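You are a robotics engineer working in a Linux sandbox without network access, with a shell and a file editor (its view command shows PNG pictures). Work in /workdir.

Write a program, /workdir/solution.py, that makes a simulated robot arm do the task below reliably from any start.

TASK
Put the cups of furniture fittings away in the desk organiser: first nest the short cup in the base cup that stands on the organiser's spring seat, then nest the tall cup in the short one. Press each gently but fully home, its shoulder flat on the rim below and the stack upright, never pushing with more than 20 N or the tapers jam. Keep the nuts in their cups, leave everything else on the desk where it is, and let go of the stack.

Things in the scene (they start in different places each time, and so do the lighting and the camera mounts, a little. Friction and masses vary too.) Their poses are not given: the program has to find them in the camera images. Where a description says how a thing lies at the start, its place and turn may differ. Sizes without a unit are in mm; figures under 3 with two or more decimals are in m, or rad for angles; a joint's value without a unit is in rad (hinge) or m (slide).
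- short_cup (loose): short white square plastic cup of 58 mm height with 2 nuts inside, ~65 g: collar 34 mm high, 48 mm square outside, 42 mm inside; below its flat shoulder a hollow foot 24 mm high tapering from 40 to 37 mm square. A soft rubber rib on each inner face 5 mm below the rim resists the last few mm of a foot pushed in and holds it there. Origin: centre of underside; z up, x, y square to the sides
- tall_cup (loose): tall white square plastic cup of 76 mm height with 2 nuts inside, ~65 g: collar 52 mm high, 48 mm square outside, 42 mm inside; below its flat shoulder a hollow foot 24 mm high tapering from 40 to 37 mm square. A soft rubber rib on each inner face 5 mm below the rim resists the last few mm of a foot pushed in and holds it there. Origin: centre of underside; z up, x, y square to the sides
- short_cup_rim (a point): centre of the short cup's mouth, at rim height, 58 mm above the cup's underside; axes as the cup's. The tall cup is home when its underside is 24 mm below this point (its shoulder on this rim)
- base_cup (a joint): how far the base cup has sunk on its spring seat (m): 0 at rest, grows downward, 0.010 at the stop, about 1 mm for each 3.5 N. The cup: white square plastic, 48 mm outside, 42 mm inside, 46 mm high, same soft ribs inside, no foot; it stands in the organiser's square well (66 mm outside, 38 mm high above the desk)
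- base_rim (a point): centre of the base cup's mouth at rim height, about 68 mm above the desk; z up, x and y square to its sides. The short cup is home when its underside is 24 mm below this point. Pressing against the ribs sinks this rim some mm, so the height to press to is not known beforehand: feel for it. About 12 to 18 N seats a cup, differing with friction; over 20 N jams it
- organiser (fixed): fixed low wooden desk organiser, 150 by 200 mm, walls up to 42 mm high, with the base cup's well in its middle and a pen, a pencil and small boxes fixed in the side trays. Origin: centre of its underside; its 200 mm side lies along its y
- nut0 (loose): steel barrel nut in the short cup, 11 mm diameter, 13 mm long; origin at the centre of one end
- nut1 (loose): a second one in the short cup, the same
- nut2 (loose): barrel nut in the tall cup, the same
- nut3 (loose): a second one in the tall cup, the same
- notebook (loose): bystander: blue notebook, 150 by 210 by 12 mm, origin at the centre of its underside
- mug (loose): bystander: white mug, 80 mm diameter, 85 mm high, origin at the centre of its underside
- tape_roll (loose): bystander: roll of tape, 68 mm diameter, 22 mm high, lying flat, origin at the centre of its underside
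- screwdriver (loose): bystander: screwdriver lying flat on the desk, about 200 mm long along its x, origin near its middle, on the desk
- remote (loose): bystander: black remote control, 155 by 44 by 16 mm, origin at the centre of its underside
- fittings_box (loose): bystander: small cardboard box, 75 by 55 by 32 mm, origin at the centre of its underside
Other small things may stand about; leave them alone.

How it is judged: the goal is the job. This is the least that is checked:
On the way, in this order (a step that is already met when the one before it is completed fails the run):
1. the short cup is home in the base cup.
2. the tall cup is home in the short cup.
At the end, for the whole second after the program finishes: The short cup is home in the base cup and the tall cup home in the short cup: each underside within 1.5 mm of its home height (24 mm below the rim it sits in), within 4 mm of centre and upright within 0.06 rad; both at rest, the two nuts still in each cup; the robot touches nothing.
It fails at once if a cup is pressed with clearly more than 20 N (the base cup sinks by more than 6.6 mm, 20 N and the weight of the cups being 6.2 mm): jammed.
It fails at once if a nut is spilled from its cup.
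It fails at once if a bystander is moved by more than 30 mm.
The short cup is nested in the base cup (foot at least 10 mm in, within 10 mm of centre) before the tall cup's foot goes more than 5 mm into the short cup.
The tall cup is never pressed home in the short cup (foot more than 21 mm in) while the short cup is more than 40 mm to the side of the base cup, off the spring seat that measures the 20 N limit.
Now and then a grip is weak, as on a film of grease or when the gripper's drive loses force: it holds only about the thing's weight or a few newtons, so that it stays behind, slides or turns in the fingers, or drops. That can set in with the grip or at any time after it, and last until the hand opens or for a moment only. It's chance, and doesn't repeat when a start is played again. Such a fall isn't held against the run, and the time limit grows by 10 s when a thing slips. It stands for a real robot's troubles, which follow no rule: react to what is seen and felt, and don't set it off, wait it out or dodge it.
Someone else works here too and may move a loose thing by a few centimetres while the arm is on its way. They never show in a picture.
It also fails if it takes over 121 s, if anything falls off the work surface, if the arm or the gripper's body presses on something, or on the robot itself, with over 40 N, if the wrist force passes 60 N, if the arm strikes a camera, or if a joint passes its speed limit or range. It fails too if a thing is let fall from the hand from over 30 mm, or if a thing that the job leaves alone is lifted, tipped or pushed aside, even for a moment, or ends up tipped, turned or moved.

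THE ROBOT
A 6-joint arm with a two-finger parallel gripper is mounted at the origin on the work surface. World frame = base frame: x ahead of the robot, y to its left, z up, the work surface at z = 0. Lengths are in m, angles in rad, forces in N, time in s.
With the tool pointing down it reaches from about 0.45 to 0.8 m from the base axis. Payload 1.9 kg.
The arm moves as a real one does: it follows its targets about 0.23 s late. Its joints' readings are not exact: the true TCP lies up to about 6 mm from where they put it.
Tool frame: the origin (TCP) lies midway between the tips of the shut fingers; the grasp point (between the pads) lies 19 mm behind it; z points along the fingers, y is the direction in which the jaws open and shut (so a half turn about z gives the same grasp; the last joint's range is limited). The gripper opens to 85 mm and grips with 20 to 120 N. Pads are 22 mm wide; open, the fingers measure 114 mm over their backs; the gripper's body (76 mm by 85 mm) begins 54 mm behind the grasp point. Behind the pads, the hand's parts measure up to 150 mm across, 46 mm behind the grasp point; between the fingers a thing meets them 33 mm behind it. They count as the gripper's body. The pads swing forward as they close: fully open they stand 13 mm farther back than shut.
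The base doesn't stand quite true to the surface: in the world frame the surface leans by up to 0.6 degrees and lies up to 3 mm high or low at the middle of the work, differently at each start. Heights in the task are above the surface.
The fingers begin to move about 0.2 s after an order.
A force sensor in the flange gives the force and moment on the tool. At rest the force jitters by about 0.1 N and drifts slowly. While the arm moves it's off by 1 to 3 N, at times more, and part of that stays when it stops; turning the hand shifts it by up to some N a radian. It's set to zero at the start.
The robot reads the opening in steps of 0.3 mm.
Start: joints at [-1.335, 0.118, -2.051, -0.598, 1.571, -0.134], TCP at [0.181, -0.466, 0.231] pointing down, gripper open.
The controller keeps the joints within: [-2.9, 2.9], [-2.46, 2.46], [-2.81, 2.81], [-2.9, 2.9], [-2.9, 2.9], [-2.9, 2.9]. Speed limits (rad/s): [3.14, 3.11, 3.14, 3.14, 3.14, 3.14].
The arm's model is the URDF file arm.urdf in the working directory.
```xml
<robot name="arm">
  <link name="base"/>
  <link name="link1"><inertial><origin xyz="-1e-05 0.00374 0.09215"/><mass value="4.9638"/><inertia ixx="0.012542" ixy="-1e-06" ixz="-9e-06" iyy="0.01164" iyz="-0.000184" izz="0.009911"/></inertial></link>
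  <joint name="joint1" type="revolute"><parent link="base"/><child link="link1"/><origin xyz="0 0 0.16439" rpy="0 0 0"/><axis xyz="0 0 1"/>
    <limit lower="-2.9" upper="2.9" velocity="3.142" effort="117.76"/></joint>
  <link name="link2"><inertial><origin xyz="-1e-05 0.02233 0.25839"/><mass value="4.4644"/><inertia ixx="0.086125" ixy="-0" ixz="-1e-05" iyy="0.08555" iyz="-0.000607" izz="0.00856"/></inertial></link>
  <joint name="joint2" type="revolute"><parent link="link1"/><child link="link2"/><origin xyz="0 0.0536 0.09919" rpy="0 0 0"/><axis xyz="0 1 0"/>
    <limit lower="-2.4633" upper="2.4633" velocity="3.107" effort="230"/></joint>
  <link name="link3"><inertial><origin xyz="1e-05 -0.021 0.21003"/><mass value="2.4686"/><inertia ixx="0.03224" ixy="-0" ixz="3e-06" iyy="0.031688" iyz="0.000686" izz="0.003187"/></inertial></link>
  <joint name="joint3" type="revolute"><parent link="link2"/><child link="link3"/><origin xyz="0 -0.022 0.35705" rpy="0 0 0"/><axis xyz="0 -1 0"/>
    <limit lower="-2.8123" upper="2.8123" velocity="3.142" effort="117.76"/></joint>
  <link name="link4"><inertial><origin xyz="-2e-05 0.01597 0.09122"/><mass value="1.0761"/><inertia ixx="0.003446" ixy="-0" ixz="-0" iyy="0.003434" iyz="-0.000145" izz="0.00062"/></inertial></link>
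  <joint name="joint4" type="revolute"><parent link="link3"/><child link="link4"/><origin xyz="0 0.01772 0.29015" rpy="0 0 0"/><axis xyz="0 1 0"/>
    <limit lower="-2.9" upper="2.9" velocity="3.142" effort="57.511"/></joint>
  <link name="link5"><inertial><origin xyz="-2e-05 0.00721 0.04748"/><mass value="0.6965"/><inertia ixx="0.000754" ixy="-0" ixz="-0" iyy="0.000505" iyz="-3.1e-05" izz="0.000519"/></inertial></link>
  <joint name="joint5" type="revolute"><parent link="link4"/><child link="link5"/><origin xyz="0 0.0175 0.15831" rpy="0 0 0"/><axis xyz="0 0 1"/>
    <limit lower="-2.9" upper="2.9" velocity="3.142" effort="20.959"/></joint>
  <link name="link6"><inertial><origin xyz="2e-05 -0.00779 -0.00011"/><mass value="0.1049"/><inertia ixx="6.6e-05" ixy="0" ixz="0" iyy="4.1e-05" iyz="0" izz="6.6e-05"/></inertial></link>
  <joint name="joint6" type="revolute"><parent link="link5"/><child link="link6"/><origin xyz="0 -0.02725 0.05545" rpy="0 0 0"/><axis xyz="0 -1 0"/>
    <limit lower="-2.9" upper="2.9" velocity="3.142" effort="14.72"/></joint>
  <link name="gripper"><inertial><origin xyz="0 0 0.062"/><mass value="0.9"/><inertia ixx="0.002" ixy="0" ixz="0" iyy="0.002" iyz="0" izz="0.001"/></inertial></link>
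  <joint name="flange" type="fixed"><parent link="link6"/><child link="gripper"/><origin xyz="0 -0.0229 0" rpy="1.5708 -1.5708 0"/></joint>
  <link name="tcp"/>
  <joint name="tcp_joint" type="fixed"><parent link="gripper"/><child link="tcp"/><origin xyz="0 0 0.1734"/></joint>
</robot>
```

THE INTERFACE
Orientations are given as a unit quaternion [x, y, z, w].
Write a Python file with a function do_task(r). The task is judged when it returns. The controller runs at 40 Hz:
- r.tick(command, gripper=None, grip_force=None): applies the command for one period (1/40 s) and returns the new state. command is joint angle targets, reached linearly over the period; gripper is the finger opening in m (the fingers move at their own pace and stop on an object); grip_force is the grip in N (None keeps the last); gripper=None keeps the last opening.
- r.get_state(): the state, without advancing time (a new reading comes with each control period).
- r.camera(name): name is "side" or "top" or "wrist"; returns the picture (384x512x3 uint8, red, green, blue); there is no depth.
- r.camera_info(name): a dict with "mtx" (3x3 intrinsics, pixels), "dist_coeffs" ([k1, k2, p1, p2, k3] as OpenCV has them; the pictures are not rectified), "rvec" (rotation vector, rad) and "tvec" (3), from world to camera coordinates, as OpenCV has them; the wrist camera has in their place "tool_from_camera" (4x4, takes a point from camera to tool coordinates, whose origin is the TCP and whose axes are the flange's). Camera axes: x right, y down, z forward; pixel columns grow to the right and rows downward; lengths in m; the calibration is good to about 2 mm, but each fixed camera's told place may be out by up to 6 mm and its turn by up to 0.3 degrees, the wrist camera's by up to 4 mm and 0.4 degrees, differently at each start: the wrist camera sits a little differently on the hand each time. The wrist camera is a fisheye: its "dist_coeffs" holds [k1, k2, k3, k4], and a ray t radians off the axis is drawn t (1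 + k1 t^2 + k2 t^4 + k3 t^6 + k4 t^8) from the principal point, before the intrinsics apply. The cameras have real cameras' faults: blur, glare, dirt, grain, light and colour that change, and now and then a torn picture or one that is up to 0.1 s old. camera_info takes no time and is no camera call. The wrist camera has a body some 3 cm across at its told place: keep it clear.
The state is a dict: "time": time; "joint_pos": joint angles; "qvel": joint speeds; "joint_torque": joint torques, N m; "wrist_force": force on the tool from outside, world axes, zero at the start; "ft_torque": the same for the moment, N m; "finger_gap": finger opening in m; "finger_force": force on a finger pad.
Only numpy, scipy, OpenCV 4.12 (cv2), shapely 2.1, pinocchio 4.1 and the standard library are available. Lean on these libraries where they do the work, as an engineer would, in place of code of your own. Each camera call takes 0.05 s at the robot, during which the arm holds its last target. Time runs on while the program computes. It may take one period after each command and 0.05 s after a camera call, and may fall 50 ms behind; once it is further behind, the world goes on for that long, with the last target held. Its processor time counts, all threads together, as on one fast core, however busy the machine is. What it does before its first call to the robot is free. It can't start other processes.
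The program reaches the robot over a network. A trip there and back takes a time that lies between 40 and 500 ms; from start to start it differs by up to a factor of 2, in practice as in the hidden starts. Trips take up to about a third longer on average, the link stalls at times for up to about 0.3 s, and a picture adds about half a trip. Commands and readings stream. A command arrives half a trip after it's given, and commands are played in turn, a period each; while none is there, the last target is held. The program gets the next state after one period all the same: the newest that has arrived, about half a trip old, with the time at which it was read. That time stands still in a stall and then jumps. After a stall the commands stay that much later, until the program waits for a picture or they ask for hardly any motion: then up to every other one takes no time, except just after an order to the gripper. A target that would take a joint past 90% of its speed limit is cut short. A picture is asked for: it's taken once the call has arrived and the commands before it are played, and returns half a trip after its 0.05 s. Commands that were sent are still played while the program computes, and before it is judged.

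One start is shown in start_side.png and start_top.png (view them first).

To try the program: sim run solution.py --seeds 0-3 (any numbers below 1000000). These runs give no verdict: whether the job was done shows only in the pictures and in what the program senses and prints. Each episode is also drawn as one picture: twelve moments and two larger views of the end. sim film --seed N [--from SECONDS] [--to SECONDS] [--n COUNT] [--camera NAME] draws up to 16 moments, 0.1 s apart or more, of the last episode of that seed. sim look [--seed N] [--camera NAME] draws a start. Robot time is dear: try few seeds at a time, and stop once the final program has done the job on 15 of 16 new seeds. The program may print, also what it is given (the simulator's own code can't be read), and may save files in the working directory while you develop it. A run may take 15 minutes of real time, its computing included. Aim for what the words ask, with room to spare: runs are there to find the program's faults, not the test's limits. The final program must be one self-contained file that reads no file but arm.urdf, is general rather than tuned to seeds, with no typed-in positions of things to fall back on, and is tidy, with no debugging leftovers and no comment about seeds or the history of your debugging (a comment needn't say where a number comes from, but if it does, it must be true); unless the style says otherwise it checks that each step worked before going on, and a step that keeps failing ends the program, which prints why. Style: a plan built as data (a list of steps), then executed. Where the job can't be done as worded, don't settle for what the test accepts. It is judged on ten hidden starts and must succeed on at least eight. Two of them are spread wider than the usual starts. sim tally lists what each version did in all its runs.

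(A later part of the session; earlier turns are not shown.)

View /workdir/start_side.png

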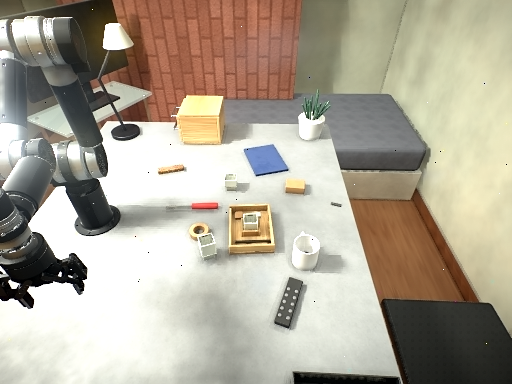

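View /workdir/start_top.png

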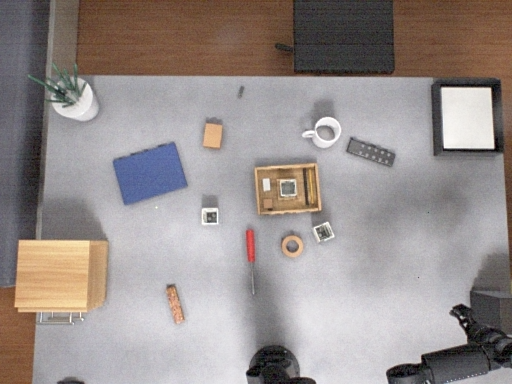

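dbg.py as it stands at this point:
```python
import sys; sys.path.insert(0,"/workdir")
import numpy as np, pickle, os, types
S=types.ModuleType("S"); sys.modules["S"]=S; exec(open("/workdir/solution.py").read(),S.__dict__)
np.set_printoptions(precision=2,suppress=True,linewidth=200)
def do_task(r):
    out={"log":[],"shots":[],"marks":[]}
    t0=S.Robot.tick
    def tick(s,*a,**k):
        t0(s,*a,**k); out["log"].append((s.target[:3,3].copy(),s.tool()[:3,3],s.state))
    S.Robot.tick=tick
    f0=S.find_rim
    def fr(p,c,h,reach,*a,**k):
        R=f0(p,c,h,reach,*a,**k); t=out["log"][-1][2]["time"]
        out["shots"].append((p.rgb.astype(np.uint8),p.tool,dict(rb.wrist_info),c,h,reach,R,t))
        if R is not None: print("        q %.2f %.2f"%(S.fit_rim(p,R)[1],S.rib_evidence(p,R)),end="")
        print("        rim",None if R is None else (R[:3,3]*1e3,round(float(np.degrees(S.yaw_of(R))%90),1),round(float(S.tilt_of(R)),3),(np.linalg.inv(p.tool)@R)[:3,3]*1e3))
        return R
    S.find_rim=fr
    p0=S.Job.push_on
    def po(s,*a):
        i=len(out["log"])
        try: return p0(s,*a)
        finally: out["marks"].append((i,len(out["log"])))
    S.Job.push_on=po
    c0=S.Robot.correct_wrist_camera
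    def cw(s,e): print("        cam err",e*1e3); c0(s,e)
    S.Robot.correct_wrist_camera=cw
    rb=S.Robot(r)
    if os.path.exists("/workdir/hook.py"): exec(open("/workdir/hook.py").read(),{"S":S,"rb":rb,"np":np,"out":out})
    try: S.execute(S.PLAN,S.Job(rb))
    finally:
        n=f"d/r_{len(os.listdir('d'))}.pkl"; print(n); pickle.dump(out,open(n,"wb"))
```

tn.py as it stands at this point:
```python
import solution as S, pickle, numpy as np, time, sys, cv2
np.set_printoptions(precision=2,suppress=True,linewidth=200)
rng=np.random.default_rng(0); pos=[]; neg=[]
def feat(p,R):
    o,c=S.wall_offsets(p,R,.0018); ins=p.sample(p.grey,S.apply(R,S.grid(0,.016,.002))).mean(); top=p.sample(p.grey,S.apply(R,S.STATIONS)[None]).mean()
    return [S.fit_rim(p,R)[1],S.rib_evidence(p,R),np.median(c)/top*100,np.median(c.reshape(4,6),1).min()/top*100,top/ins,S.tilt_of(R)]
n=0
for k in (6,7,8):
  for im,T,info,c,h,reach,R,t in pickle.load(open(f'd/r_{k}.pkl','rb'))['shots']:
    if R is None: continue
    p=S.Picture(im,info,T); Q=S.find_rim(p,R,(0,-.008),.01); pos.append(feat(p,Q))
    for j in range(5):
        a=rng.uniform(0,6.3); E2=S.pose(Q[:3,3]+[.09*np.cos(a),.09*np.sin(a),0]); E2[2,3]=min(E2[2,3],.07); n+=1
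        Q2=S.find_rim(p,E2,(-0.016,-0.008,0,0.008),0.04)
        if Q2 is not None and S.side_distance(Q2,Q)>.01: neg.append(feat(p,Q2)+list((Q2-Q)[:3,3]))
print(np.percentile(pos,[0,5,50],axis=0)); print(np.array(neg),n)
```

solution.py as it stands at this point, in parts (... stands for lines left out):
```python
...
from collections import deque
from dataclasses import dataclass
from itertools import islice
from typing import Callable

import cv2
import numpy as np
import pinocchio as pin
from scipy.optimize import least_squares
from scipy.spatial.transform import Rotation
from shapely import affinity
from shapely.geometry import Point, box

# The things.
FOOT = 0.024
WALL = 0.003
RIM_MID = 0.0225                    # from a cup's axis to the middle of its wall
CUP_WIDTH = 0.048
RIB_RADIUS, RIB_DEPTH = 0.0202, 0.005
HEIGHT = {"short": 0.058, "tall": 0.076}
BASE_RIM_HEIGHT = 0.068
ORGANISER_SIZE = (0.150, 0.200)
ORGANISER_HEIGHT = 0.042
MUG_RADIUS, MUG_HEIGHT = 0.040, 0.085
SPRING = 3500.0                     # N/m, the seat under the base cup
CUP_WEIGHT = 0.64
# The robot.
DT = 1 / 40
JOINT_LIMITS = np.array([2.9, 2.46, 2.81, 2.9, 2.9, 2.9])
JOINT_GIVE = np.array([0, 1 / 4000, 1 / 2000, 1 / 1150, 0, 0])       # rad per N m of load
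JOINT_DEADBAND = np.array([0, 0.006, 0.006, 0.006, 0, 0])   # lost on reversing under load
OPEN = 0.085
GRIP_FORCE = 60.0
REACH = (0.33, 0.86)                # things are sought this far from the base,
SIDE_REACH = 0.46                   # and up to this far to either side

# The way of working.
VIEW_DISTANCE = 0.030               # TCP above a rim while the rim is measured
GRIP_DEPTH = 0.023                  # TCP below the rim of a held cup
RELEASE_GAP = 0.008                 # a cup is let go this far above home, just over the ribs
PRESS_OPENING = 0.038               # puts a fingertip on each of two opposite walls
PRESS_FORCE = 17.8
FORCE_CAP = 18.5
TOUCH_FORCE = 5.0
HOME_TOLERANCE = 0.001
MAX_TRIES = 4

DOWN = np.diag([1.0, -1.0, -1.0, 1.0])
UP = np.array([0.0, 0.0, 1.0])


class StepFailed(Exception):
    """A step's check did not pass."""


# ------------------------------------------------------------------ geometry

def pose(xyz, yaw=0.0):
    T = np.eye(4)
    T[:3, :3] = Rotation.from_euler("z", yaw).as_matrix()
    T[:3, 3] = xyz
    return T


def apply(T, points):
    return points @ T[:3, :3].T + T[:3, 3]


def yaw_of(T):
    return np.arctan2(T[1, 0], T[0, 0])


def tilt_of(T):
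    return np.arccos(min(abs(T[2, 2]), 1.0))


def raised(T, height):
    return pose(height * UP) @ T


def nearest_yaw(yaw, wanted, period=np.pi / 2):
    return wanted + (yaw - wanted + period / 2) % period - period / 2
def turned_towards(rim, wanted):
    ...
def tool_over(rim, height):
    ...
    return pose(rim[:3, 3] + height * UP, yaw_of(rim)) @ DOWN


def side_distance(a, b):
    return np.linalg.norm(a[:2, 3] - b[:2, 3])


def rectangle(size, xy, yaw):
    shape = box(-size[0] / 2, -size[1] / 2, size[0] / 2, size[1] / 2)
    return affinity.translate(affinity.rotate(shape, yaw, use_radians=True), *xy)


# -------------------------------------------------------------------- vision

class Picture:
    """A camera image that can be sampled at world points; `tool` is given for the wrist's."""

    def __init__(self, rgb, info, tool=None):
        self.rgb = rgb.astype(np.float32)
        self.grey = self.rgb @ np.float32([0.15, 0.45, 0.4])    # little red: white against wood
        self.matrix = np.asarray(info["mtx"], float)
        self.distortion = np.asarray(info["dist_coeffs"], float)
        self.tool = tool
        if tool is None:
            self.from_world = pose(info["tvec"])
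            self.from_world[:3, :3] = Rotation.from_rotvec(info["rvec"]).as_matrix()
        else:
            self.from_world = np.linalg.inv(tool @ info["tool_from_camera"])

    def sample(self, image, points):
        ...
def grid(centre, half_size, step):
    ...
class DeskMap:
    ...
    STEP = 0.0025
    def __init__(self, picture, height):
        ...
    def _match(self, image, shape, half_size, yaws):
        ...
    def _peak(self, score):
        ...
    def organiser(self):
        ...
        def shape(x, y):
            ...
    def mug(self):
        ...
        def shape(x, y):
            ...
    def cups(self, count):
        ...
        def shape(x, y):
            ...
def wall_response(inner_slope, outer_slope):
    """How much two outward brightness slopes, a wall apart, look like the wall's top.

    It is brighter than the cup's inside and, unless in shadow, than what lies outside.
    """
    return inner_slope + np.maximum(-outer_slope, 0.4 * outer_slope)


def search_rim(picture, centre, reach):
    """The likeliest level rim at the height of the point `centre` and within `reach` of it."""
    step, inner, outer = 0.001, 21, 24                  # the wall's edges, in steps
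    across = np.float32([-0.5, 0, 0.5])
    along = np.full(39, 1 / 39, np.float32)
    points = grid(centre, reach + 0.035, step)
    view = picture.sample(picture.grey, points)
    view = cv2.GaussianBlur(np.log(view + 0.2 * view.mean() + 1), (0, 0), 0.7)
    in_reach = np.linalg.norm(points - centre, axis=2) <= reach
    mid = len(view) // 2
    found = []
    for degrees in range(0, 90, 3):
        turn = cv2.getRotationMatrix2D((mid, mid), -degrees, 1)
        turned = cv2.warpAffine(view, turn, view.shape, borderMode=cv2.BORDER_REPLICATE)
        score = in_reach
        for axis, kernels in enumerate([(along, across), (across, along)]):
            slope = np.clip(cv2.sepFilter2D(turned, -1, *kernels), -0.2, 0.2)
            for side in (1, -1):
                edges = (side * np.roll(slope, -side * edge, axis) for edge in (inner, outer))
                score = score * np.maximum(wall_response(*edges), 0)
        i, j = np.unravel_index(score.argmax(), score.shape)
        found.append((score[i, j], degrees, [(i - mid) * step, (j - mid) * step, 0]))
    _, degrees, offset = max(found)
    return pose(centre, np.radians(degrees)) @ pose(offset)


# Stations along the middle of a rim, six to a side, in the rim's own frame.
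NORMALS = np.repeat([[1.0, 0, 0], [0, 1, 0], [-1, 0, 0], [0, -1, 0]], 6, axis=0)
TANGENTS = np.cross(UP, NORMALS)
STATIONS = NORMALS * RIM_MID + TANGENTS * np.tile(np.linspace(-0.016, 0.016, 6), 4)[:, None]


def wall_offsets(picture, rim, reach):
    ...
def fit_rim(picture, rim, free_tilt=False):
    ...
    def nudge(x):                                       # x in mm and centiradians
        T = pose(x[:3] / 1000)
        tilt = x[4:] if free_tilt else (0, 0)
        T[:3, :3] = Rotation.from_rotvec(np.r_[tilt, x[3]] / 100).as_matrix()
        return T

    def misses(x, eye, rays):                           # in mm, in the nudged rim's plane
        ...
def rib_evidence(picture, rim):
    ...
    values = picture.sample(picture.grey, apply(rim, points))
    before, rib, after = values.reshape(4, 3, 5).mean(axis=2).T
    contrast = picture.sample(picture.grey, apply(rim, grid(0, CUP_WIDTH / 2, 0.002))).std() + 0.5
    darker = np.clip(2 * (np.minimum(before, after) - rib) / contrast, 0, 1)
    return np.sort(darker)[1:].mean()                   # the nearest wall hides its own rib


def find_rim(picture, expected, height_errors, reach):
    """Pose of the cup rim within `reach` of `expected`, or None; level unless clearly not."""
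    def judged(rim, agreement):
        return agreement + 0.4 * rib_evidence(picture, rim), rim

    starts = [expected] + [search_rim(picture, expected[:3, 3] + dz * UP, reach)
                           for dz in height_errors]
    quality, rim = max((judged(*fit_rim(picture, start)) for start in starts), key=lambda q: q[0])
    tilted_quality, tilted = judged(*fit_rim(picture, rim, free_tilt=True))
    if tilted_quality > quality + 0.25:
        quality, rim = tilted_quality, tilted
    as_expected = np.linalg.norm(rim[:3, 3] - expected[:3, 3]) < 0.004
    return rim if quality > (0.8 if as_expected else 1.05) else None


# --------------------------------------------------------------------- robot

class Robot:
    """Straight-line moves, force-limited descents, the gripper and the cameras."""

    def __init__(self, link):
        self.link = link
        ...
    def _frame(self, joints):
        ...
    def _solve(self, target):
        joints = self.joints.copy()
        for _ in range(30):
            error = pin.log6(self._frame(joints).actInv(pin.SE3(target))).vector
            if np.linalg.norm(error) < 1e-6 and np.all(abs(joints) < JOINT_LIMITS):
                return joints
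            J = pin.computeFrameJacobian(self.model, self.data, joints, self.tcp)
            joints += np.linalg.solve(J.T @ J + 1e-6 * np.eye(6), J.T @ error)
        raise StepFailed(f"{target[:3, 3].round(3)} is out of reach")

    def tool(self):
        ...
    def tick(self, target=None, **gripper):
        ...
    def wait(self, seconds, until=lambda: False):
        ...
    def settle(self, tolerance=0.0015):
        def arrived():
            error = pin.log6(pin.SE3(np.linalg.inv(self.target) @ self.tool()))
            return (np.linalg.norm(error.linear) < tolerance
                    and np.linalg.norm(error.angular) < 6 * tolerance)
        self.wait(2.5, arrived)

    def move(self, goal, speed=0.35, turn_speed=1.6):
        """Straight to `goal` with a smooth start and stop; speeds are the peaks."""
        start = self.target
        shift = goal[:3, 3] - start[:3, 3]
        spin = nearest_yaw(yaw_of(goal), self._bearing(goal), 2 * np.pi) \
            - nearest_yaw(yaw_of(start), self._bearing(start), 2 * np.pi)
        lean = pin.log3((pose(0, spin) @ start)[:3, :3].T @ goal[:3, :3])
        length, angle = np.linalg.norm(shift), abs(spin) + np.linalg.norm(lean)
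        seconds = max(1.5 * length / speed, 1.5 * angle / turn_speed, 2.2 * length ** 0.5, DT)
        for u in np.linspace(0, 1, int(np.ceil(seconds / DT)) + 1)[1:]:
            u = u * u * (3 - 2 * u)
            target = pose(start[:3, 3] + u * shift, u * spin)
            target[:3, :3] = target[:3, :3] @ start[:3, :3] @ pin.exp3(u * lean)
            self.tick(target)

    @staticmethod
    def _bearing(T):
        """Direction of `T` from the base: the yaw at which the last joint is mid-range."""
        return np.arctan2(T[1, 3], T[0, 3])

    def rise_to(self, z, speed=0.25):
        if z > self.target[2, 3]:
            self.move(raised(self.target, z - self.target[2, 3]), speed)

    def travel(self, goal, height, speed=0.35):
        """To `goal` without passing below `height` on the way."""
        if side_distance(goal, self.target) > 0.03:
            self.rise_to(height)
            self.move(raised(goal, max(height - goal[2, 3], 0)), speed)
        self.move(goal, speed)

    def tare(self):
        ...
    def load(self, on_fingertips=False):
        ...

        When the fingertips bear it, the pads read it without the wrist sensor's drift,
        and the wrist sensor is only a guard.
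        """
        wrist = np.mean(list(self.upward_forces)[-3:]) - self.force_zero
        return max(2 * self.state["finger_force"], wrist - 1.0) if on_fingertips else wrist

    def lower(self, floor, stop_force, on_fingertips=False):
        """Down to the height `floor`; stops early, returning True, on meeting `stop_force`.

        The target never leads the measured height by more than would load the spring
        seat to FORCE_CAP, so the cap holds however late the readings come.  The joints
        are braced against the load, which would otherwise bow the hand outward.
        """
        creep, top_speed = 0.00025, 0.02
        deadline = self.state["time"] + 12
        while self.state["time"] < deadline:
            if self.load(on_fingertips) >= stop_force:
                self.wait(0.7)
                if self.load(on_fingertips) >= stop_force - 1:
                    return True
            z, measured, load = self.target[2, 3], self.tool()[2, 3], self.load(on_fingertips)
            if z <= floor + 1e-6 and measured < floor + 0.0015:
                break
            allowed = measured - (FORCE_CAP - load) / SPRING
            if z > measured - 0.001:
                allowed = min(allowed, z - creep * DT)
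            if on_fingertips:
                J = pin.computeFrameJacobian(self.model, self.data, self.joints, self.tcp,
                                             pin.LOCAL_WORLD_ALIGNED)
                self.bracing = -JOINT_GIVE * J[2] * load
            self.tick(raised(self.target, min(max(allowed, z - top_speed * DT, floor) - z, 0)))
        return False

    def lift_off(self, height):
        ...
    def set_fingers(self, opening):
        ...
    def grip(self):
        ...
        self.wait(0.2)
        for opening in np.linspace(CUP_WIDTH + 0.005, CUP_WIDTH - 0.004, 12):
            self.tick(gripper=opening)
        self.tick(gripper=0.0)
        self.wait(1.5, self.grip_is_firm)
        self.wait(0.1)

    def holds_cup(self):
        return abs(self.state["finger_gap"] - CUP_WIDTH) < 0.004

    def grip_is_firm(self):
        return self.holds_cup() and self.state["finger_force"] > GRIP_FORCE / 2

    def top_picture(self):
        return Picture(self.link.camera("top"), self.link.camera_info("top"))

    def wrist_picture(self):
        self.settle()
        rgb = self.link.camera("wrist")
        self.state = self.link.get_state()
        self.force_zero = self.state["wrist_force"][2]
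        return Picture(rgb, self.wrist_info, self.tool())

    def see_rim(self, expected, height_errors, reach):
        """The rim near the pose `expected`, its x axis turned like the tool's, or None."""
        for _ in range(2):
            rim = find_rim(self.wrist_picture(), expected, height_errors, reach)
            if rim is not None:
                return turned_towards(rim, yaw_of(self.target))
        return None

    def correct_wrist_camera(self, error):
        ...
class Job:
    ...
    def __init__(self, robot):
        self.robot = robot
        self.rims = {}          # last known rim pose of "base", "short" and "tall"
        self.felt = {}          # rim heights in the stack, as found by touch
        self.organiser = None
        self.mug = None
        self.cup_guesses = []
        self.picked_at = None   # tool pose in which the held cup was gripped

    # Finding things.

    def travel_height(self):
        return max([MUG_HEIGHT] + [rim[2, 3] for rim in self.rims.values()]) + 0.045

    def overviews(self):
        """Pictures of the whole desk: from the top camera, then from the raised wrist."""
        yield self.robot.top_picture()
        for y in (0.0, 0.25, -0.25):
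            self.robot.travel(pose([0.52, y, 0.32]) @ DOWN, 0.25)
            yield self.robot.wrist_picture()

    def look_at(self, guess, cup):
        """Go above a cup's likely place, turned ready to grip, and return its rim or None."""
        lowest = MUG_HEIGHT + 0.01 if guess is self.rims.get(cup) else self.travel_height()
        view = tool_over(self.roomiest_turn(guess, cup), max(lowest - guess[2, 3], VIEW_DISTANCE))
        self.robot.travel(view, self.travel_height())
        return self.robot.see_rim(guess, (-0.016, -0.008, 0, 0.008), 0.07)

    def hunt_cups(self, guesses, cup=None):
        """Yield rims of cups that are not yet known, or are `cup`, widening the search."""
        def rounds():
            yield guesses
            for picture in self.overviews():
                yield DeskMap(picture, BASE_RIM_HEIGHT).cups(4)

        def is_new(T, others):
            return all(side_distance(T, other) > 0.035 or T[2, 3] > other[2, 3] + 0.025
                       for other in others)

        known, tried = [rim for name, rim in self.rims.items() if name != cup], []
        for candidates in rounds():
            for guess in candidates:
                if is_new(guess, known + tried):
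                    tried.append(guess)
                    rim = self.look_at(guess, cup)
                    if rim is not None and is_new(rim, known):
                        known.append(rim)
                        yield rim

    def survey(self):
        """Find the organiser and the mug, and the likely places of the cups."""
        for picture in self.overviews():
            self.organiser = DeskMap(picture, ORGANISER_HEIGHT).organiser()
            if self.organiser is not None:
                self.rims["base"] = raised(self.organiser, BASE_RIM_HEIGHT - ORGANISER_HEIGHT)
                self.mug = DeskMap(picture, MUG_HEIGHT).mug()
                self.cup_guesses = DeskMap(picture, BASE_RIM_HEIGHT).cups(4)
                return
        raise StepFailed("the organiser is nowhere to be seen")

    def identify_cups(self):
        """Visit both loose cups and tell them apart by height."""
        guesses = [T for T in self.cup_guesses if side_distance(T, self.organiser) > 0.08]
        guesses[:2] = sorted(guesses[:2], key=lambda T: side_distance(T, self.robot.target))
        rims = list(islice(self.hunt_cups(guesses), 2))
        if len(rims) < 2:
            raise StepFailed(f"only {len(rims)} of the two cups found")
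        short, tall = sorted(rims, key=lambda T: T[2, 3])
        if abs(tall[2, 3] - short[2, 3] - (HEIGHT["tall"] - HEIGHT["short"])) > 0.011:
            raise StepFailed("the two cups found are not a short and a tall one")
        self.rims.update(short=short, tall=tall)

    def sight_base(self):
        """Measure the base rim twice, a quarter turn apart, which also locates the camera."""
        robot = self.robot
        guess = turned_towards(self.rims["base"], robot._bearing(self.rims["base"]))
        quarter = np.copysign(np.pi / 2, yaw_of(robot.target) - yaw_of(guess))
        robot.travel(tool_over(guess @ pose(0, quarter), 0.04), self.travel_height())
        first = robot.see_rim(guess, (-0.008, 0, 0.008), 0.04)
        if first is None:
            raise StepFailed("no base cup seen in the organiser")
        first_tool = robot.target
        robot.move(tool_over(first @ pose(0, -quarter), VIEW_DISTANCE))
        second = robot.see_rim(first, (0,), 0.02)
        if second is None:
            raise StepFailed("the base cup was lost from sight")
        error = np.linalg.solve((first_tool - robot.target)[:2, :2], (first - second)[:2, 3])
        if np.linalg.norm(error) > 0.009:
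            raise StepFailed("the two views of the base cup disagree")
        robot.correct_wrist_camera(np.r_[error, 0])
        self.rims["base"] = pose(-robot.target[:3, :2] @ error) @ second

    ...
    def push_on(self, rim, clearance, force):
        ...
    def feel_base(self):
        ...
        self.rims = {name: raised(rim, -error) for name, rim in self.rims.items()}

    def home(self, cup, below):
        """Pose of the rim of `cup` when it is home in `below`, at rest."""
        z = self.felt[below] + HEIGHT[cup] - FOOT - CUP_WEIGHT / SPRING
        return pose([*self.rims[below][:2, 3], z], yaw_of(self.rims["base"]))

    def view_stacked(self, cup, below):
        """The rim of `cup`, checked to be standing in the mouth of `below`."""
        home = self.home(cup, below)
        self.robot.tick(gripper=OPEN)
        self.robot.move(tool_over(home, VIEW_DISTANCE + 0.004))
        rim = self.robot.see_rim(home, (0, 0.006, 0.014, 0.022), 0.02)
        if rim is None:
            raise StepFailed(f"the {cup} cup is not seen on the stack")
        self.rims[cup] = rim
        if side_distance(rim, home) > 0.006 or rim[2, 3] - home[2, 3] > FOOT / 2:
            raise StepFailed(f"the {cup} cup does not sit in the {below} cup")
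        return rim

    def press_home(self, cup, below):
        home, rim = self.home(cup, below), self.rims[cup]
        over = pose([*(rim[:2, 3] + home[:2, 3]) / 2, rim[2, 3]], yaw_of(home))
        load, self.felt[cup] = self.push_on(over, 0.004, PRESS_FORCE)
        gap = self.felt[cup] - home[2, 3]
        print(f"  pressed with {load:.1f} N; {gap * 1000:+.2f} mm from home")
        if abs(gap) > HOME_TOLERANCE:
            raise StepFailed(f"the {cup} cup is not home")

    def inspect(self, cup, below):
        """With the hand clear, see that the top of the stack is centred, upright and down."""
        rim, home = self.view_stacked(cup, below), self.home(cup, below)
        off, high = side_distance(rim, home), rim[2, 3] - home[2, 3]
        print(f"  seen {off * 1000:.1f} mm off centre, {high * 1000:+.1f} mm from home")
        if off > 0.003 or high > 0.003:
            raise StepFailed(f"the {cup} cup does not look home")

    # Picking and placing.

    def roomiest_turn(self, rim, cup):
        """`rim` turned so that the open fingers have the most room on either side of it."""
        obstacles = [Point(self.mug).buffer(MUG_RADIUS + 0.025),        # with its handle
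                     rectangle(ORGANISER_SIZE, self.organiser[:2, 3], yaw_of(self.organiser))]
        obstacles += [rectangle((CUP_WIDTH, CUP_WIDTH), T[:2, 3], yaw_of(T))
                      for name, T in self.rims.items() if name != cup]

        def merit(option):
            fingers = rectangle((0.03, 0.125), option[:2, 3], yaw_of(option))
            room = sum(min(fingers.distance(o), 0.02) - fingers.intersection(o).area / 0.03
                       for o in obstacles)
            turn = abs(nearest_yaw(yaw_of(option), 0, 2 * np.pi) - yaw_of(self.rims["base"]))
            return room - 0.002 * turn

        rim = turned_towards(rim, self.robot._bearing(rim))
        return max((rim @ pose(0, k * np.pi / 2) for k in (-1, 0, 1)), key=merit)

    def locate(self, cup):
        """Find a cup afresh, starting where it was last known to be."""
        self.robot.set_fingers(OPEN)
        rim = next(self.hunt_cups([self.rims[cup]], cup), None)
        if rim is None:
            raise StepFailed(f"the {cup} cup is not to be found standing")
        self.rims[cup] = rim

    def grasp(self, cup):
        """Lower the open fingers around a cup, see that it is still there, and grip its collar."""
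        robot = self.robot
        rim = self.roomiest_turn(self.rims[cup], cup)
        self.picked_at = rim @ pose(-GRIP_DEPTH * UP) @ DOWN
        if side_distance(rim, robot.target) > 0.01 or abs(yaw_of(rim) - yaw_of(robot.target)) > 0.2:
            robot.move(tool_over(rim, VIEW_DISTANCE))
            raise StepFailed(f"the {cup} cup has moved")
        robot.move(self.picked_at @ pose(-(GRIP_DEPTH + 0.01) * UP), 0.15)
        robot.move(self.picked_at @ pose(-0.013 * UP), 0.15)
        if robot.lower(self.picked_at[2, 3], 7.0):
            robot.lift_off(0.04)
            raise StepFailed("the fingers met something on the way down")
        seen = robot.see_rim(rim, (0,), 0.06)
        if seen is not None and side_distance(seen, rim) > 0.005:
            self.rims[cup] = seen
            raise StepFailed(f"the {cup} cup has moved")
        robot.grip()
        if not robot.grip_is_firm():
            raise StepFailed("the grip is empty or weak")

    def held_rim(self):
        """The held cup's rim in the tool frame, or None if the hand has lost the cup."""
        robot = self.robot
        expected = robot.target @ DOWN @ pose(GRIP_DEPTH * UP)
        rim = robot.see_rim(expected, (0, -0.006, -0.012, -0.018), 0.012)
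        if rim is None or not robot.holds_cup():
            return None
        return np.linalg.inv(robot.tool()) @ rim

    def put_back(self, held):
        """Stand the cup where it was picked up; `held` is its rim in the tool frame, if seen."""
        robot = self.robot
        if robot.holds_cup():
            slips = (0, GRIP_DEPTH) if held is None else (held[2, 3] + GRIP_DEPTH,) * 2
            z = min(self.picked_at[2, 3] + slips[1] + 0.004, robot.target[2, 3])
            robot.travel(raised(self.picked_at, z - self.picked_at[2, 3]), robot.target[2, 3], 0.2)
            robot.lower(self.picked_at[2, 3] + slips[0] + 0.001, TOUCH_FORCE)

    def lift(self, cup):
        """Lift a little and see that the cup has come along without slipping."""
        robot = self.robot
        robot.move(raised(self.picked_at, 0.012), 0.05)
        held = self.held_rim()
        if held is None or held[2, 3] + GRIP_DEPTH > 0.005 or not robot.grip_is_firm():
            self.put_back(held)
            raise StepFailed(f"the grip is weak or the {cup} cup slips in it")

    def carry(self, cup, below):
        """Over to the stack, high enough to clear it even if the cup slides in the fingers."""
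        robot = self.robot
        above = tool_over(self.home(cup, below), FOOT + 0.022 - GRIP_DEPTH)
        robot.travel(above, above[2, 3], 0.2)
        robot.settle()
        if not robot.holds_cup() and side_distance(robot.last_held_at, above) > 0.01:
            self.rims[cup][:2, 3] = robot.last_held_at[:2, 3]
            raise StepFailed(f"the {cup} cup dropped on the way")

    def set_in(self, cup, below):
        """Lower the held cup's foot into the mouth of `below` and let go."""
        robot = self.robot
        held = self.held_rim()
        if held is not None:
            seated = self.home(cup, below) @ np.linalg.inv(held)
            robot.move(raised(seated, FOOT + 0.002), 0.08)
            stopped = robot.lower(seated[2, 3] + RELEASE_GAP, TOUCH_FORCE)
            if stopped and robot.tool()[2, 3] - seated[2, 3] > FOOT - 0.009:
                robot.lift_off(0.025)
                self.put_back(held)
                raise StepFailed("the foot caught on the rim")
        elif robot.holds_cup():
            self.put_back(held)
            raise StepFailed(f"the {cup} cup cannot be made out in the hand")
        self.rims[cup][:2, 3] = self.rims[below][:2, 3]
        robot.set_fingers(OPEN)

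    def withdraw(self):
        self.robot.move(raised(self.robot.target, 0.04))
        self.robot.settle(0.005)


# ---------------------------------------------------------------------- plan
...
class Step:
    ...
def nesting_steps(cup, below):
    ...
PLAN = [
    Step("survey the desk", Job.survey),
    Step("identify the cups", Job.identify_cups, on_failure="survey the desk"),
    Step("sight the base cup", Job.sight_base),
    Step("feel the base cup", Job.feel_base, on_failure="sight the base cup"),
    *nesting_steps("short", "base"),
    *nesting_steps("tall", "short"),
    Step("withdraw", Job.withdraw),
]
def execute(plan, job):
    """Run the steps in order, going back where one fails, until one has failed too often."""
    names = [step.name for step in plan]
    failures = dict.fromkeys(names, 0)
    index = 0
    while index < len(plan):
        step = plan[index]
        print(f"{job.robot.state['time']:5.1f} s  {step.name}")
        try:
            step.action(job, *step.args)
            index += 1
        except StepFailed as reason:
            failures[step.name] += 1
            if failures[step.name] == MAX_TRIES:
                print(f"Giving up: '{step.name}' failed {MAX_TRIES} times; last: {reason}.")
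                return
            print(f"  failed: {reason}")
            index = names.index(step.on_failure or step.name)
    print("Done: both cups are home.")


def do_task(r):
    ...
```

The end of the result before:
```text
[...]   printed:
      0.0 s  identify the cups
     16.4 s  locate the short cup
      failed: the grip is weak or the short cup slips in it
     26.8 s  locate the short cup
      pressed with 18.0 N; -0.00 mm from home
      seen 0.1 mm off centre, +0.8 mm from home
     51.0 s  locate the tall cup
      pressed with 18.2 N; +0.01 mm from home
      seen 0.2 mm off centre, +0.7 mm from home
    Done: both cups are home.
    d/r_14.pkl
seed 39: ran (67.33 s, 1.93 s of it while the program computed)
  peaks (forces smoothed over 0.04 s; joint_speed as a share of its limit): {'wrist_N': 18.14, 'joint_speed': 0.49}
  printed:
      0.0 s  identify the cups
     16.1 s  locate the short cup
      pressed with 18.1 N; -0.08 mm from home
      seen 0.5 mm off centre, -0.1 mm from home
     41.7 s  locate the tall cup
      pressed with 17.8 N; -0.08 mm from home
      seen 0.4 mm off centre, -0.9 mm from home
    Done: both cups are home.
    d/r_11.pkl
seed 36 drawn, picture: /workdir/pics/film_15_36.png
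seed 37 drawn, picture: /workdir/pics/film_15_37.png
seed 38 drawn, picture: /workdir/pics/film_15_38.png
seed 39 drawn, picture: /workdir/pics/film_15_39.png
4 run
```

```bash
cd /workdir; cp solution.py v2.py; python3 - <<'E'
s=open('solution.py').read()
def rep(a,b,n=1):
    global s
    assert s.count(a)==n,(s.count(a),a); s=s.replace(a,b)
def between(a,b,new):
    global s
    i=s.index(a); j=s.index(b,i); s=s[:i]+new+s[j:]
rep("REACH = (0.33, 0.86)","REACH = (0.37, 0.83)")
rep('''    """A step's check did not pass."""
''','''    """A step's check did not pass."""


class OutOfReach(Exception):
    """The arm cannot take the pose asked of it."""
''')
rep('raise StepFailed(f"{target[:3, 3].round(3)} is out of reach")','raise OutOfReach(f"the arm cannot reach {target[:3, 3].round(3)}")')
rep('''            index = names.index(step.on_failure or step.name)
''','''            index = names.index(step.on_failure or step.name)
        except OutOfReach as reason:
            print(f"Giving up on '{step.name}': {reason}.")
            return
''')
rep('''def raised(T, height):''','''def bearing_of(T):
    """Direction of `T` from the base; as a yaw, it puts the last joint in mid-range."""
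    return np.arctan2(T[1, 3], T[0, 3])


def raised(T, height):''')
rep('''def rectangle(''','''def clear_of(points, rims):
    """Which of `points` could be the centre of a rim other than `rims`: aside, or on top."""
    clear = np.ones(points.shape[:-1], bool)
    for rim in rims:
        offset = points - rim[:3, 3]
        clear &= (np.linalg.norm(offset[..., :2], axis=-1) > 0.035) | (offset[..., 2] > 0.025)
    return clear


def rectangle(''')
between("    def move(self","    def rise_to",'''    def move(self, goal, speed=0.35, turn_speed=1.6):
        """To `goal` on an arc about the base, starting and stopping smoothly; speeds are peaks."""
        def polar(T):                   # radius, bearing, height and yaw
            yaw = nearest_yaw(yaw_of(T), bearing_of(T), 2 * np.pi)
            return np.array([np.linalg.norm(T[:2, 3]), bearing_of(T), T[2, 3], yaw])

        def level(radius, bearing, z, yaw):
            return pose([radius * np.cos(bearing), radius * np.sin(bearing), z], yaw)

        a, b = polar(self.target), polar(goal)
        start = np.linalg.inv(level(*a)) @ self.target
        lean = pin.log3((np.linalg.inv(level(*b) @ start) @ goal)[:3, :3])
        length = np.linalg.norm(goal[:3, 3] - self.target[:3, 3])
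        angle = abs(b[3] - a[3]) + 2 * np.linalg.norm(lean)
        seconds = max(1.5 * length / speed, 1.5 * angle / turn_speed, 2.2 * length ** 0.5, DT)
        for u in np.linspace(0, 1, int(np.ceil(seconds / DT)) + 1)[1:]:
            u = u * u * (3 - 2 * u)
            self.tick(level(*(a + u * (b - a))) @ start @ turn(u * lean))

''')
rep("robot._bearing(","bearing_of(",2); s=s.replace("self.bearing_of(","bearing_of(")
rep('''def apply(T''','''def turn(rotation_vector):
    return pin.SE3(pin.exp3(np.asarray(rotation_vector, float)), np.zeros(3)).homogeneous


def apply(T''')
rep('''            self.from_world = pose(info["tvec"])
            self.from_world[:3, :3] = Rotation.from_rotvec(info["rvec"]).as_matrix()
''','''            self.from_world = pose(info["tvec"]) @ turn(info["rvec"])
''')
rep('''        T = pose(x[:3] / 1000)
        tilt = x[4:] if free_tilt else (0, 0)
        T[:3, :3] = Rotation.from_rotvec(np.r_[tilt, x[3]] / 100).as_matrix()
        return T
''','''        tilt = x[4:] if free_tilt else (0, 0)
        return pose(x[:3] / 1000) @ turn(np.array([*tilt, x[3]]) / 100)
''')
between("def pose(","def apply",'''def turn(rotation_vector):
    return pin.SE3(pin.exp3(np.asarray(rotation_vector, float)), np.zeros(3)).homogeneous


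def pose(xyz, yaw=0.0):
    T = turn(yaw * UP)
    T[:3, 3] = xyz
    return T


''')
rep("from scipy.spatial.transform import Rotation\n","")
between("        \"\"\"To `goal` without passing","    def tare",'''        """Up, across and down to `goal`; a long way across is not made below `height`."""
        far = side_distance(goal, self.target) > 0.02
        height = max(height, goal[2, 3]) if far else goal[2, 3]
        self.rise_to(height)
        self.move(raised(goal, height - goal[2, 3]), speed)
        self.move(goal, speed)

''')
between("def search_rim","# Stations along",'''def search_rim(picture, plane, reach, others):
    """The likeliest rim in the xy plane of the pose `plane`, near its origin and not on `others`."""
    step, inner, outer = 0.001, 21, 24                  # the wall's edges, in steps
    across = np.float32([-0.5, 0, 0.5])
    along = np.full(39, 1 / 39, np.float32)
    offsets = grid(0, reach + 0.035, step)
    points = apply(plane, offsets)
    view = picture.sample(picture.grey, points)
    view = cv2.GaussianBlur(np.log(view + 0.2 * view.mean() + 1), (0, 0), 0.7)
    allowed = np.float32((np.linalg.norm(offsets, axis=2) <= reach) & clear_of(points, others))
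    mid = len(view) // 2
    found = []
    for degrees in range(0, 90, 3):
        spin = cv2.getRotationMatrix2D((mid, mid), -degrees, 1)
        turned = cv2.warpAffine(view, spin, view.shape, borderMode=cv2.BORDER_REPLICATE)
        score = cv2.warpAffine(allowed, spin, view.shape, flags=cv2.INTER_NEAREST)
        for axis, kernels in enumerate([(along, across), (across, along)]):
            slope = np.clip(cv2.sepFilter2D(turned, -1, *kernels), -0.2, 0.2)
            for side in (1, -1):
                edges = (side * np.roll(slope, -side * edge, axis) for edge in (inner, outer))
                score *= np.maximum(wall_response(*edges), 0)
        i, j = np.unravel_index(score.argmax(), score.shape)
        found.append((score[i, j], degrees, [(i - mid) * step, (j - mid) * step, 0]))
    _, degrees, offset = max(found)
    return plane @ pose(0, np.radians(degrees)) @ pose(offset)


''')
between("def find_rim","# --------------------------------------------------------------------- robot",'''def find_rim(picture, expected, height_errors, reach, others=(), leans=()):
    """Pose of a cup rim within `reach` of `expected`, and not one of `others`; or None.

    It is sought at each of `height_errors`, also tilted by each of the rotations `leans`,
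    but is given the expected tilt unless another fits clearly better.
    """
    def fitted(start, free_tilt):
        rim, agreement = fit_rim(picture, start, free_tilt)
        quality = agreement + 0.4 * rib_evidence(picture, rim)
        return quality * clear_of(rim[:3, 3], others), rim

    def best(starts, free_tilt):
        return max((fitted(start, free_tilt) for start in starts), key=lambda fit: fit[0])

    planes = [raised(expected, dz) for dz in height_errors]
    upright = [search_rim(picture, plane, reach, others) for plane in planes]
    quality, rim = best([expected] + upright, free_tilt=False)
    leaning = [search_rim(picture, plane @ lean, reach, others)
               for plane in planes[::2] for lean in leans if quality < 1.3]
    tilted_quality, tilted = best([rim] + leaning, free_tilt=True)
    if tilted_quality > quality + 0.25:
        quality, rim = tilted_quality, tilted
    as_expected = np.linalg.norm(rim[:3, 3] - expected[:3, 3]) < 0.004
    return rim if quality > (0.8 if as_expected else 1.05) else None


''')
rep("def see_rim(self, expected, height_errors, reach):","def see_rim(self, expected, *search):")
rep("expected, height_errors, reach)\n            if rim","expected, *search)\n            if rim")
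between("    def travel_height","    def survey",'''    def travel_height(self):
        return max([MUG_HEIGHT] + [rim[2, 3] for rim in self.rims.values()]) + 0.045

    def others(self, cup):
        return [rim for name, rim in self.rims.items() if name != cup]

    def overviews(self):
        """Pictures of the whole desk: from the top camera, then from the raised wrist."""
        yield self.robot.top_picture()
        for y in (0.0, 0.25, -0.25):
            self.robot.travel(pose([0.52, y, 0.32]) @ DOWN, 0.25)
            yield self.robot.wrist_picture()

    def hunt_cups(self, guesses, known, height, leans=()):
        """Yield the rims of cups other than `known`, looking from `height` ever more widely."""
        def rounds():
            yield guesses
            for picture in self.overviews():
                yield DeskMap(picture, BASE_RIM_HEIGHT).cups(4)

        known, tried = list(known), []
        for candidates in rounds():
            for guess in candidates:
                if not clear_of(guess[:3, 3], known + tried):
                    continue
                tried.append(guess)
                guess = pose([*guess[:2, 3], BASE_RIM_HEIGHT], yaw_of(guess))
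                view = tool_over(turned_towards(guess, bearing_of(guess)), height - guess[2, 3])
                self.robot.travel(view, height)
                rim = self.robot.see_rim(guess, np.arange(-0.016, 0.025, 0.008), 0.07, known, leans)
                if rim is not None:
                    known.append(rim)
                    yield rim

''')
rep('''        rims = list(islice(self.hunt_cups(guesses), 2))
''','''        rims = list(islice(self.hunt_cups(guesses, [self.rims["base"]], self.travel_height()), 2))
''')
rep("""        self.picked_at = None ""","""        self.lost = set()       # cups whose entry in `rims` is only a guess
        self.picked_at = None """)
between("    def view_stacked","    def press_home",'''    def view_stacked(self, cup, below):
        """The rim of `cup`, checked to be standing in the mouth of `below`."""
        home = self.home(cup, below)
        self.robot.tick(gripper=OPEN)
        self.robot.travel(tool_over(home, VIEW_DISTANCE + 0.004), home[2, 3] + 0.05)
        rim = self.robot.see_rim(home, (0, 0.006, 0.014, 0.022), 0.02)
        if rim is None:
            self.lost.add(cup)
            raise StepFailed(f"the {cup} cup is not seen on the stack")
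        self.rims[cup] = rim
        if side_distance(rim, home) > 0.006 or rim[2, 3] - home[2, 3] > FOOT / 2:
            raise StepFailed(f"the {cup} cup does not sit in the {below} cup")
        return rim

''')
between("    def inspect","    # Picking",'''    def inspect(self, cup, below):
        """With the hand clear, see that the cup's rim is centred over the one below: upright."""
        off = side_distance(self.view_stacked(cup, below), self.home(cup, below))
        print(f"  rim seen {off * 1000:.1f} mm off centre")
        if off > 0.002:
            raise StepFailed(f"the {cup} cup leans")

''')
rep("""                      for name, T in self.rims.items() if name != cup]

        def merit""","""                      for T in self.others(cup)]

        def merit""")
between("    def locate","    def held_rim",'''    def locate(self, cup):
        """Look at a cup from close above where it was; if it is not there, search for it."""
        robot, rim = self.robot, None
        robot.set_fingers(OPEN)
        if cup not in self.lost:
            last = self.roomiest_turn(self.rims[cup], cup)
            view = tool_over(last, max(MUG_HEIGHT + 0.01 - last[2, 3], VIEW_DISTANCE))
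            robot.travel(view, self.travel_height())
            rim = robot.see_rim(last, (-0.006, 0, 0.006), 0.07, self.others(cup))
        if rim is None:
            above_all = max(self.felt.values()) + HEIGHT[cup] + 0.01
            guess = pose([*self.rims[cup][:2, 3], above_all])
            rim = next(self.hunt_cups([guess], self.others(cup), above_all, LEANS), None)
        if rim is None:
            raise StepFailed(f"the {cup} cup is not to be found standing")
        self.rims[cup] = rim
        self.lost.discard(cup)

    def grasp(self, cup):
        """Lower the open fingers around a cup, see that it is still there, and grip its collar."""
        robot = self.robot
        rim = self.roomiest_turn(self.rims[cup], cup)
        self.picked_at = rim @ pose(-GRIP_DEPTH * UP) @ DOWN
        above = rim @ pose(VIEW_DISTANCE * UP) @ DOWN
        robot.move(raised(above, max(robot.target[2, 3] - above[2, 3], 0)))
        robot.move(above)
        robot.move(raised(self.picked_at, 0.014), 0.15)
        if robot.lower(self.picked_at[2, 3], 7.0):
            robot.lift_off(0.04)
            raise StepFailed("the fingers met something on the way down")
        seen = robot.see_rim(rim, (0,), 0.06, self.others(cup))
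        if seen is None or side_distance(seen, rim) > 0.005:
            raise StepFailed(f"the {cup} cup is not seen midway between the fingers")
        robot.grip()
        if not robot.grip_is_firm():
            raise StepFailed("the grip is empty or weak")

''')
between("    def held_rim","    def carry",'''    def held_rim(self):
        """The held cup's rim in the tool frame, or None if it cannot be made out."""
        robot = self.robot
        rim = robot.see_rim(robot.target @ RIM_IN_HAND, (0, -0.006, -0.012, -0.018), 0.012)
        return None if rim is None else np.linalg.inv(robot.tool()) @ rim

    def put_back(self, held):
        """Stand the cup where it was picked up; `held` is its rim in the tool frame, if seen."""
        robot = self.robot
        least, most = (0, GRIP_DEPTH) if held is None else (held[2, 3] + GRIP_DEPTH,) * 2
        height = min(most + 0.004, robot.target[2, 3] - self.picked_at[2, 3])
        robot.travel(raised(self.picked_at, height), robot.target[2, 3], 0.2)
        robot.lower(self.picked_at[2, 3] + least + 0.001, TOUCH_FORCE, unless=robot.is_empty)
        robot.let_go()

    def lift(self, cup):
        """Lift a little and see that the cup has come along without slipping."""
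        robot = self.robot
        robot.move(raised(self.picked_at, 0.012), 0.05)
        held = self.held_rim()
        slipped = held is not None and held[2, 3] + GRIP_DEPTH > 0.005
        if slipped or not robot.grip_is_firm():
            self.put_back(held)
            raise StepFailed(f"the grip is weak or the {cup} cup slips in it")

''')
rep('''            self.rims[cup][:2, 3] = robot.last_held_at[:2, 3]
''','''            self.rims[cup][:2, 3] = robot.last_held_at[:2, 3]
            self.lost.add(cup)
''')
rep("if not robot.holds_cup() and side_distance","if robot.is_empty() and side_distance")
between("    def set_in","    def withdraw",'''    def set_in(self, cup, below):
        """Lower the held cup's foot into the mouth of `below` and let go."""
        robot, home = self.robot, self.home(cup, below)
        held = self.held_rim()
        if not robot.is_empty():
            seated = home @ np.linalg.inv(RIM_IN_HAND if held is None else held)
            if held is not None:
                robot.move(raised(seated, FOOT + 0.002), 0.08)
            stopped = robot.lower(seated[2, 3] + RELEASE_GAP, TOUCH_FORCE, unless=robot.is_empty)
            if stopped and not robot.is_empty() and robot.tool()[2, 3] - seated[2, 3] > 0.015:
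                robot.lift_off(0.025)
                self.put_back(held)
                raise StepFailed("the foot caught on the rim")
        self.rims[cup] = raised(home, RELEASE_GAP)
        robot.let_go()

''')
rep("def lower(self, floor, stop_force, on_fingertips=False):","def lower(self, floor, stop_force, on_fingertips=False, unless=lambda: False):")
rep('''        while self.state["time"] < deadline:''','''        while self.state["time"] < deadline and not unless():''')
between("    def holds_cup","    def top_picture",'''    def let_go(self):
        """Open the hand; if it has shut on nothing, first draw it out of the cup it lost."""
        if self.is_empty():
            self.rise_to(self.target[2, 3] + 0.03)
            self.settle(0.005)
        self.set_fingers(OPEN)

    def is_empty(self):
        return self.state["finger_gap"] < CUP_WIDTH - 0.005

    def holds_cup(self):
        return abs(self.state["finger_gap"] - CUP_WIDTH) < 0.004

    def grip_is_firm(self):
        return self.holds_cup() and self.state["finger_force"] > GRIP_FORCE / 2

''')
rep('''# -------------------------------------------------------------------- vision
''','''RIM_IN_HAND = DOWN @ pose(GRIP_DEPTH * UP)      # a well held cup's rim, in the tool frame
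LEANS = [turn([tilt * np.cos(way), tilt * np.sin(way), 0])      # of a cup that has fallen
         for tilt in (0.25, 0.5) for way in np.radians(range(0, 360, 45))]


# -------------------------------------------------------------------- vision
''')
open('solution.py','w').write(s)
s=open('dbg.py').read()
s=s.replace("c,h,reach,R,t))","c,h,reach,R,t))")
open('dbg.py','w').write(s)
E
cat > tl.py <<'E'
import solution as S, pickle, numpy as np, time
np.set_printoptions(precision=1,suppress=True,linewidth=200)
rng=np.random.default_rng(0); bad=0;n=0;q=[]
for k in (10,11,12,13,14):
  sh=pickle.load(open(f'd/r_{k}.pkl','rb'))['shots']
  for im,T,info,c,h,reach,R,t in sh:
    p=S.Picture(im,info,T); Q=S.find_rim(p,c,h,reach); n+=1
    if Q is not None: q.append(S.fit_rim(p,Q)[1]+.4*S.rib_evidence(p,Q))
    if (Q is None)!=(R is None) or (Q is not None and (np.linalg.norm((Q-R)[:3,3])>.0006 or S.tilt_of(Q)>.01)): print('diff',k,t,Q,R)
  for im,T,info,c,h,reach,R,t in sh[:1]*3:
    a=rng.uniform(0,6.3); m=rng.uniform(.1,.6); W=S.pose(R[:3,3])@S.turn([m*np.cos(a),m*np.sin(a),0])@S.pose(-R[:3,3])
    t0=time.process_time(); Q=S.find_rim(S.Picture(im,info,W@T),S.pose([*(R[:2,3]+rng.uniform(-.03,.03,2)),.068]),np.arange(-.016,.025,.008),.07,(),S.LEANS)
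    print('%.2f'%m,None if Q is None else ((np.linalg.inv(W@R)@Q)[:3,3]*1e3,'%.3f'%S.tilt_of(np.linalg.inv(W@R)@Q)),'%.1fs'%(time.process_time()-t0))
print(n,np.sort(q)[:10]*100)
E
python3 tl.py
```

```text
0.23 (array([ -2.8,   0.8, -10. ]), '0.235') 2.0s
0.56 (array([-0.6, -0. , -5.1]), '0.556') 2.1s
0.57 (array([-0.1,  0. , -0.2]), '0.011') 2.1s
0.12 (array([ 0.2, -0.1,  1. ]), '0.040') 2.0s
0.37 (array([ 0.2, -0.1,  1. ]), '0.041') 2.0s
0.16 (array([ 0.2, -0.1,  1. ]), '0.040') 2.0s
0.29 (array([-2.9, -2.1, -9.6]), '0.292') 2.1s
0.43 (array([-0., -0., -0.]), '0.002') 2.1s
0.46 (array([-0., -0., -0.]), '0.002') 2.1s
0.54 (array([0. , 0.3, 1.2]), '0.041') 2.1s
0.26 (array([0. , 0.3, 1.2]), '0.041') 2.0s
0.55 (array([0. , 0.4, 1.3]), '0.041') 2.0s
diff 14 28.6833 [[ 1.  -0.3  0.   0.6]
 [ 0.3  1.   0.   0.1]
 [ 0.   0.   1.   0. ]
 [ 0.   0.   0.   1. ]] [[ 1.  -0.3  0.   0.6]
 [ 0.3  1.   0.   0.1]
 [ 0.   0.   1.   0.1]
 [ 0.   0.   0.   1. ]]
0.52 (array([-0. , -0.2,  0.5]), '0.017') 2.0s
0.13 (array([ 0.3,  0.6, -1.2]), '0.129') 1.9s
0.50 (array([-0. , -0.2,  0.5]), '0.017') 2.0s
85 [ 93.3 105.8 106.8 110.8 110.8 111.  111.6 113.6 115.  115. ]
```

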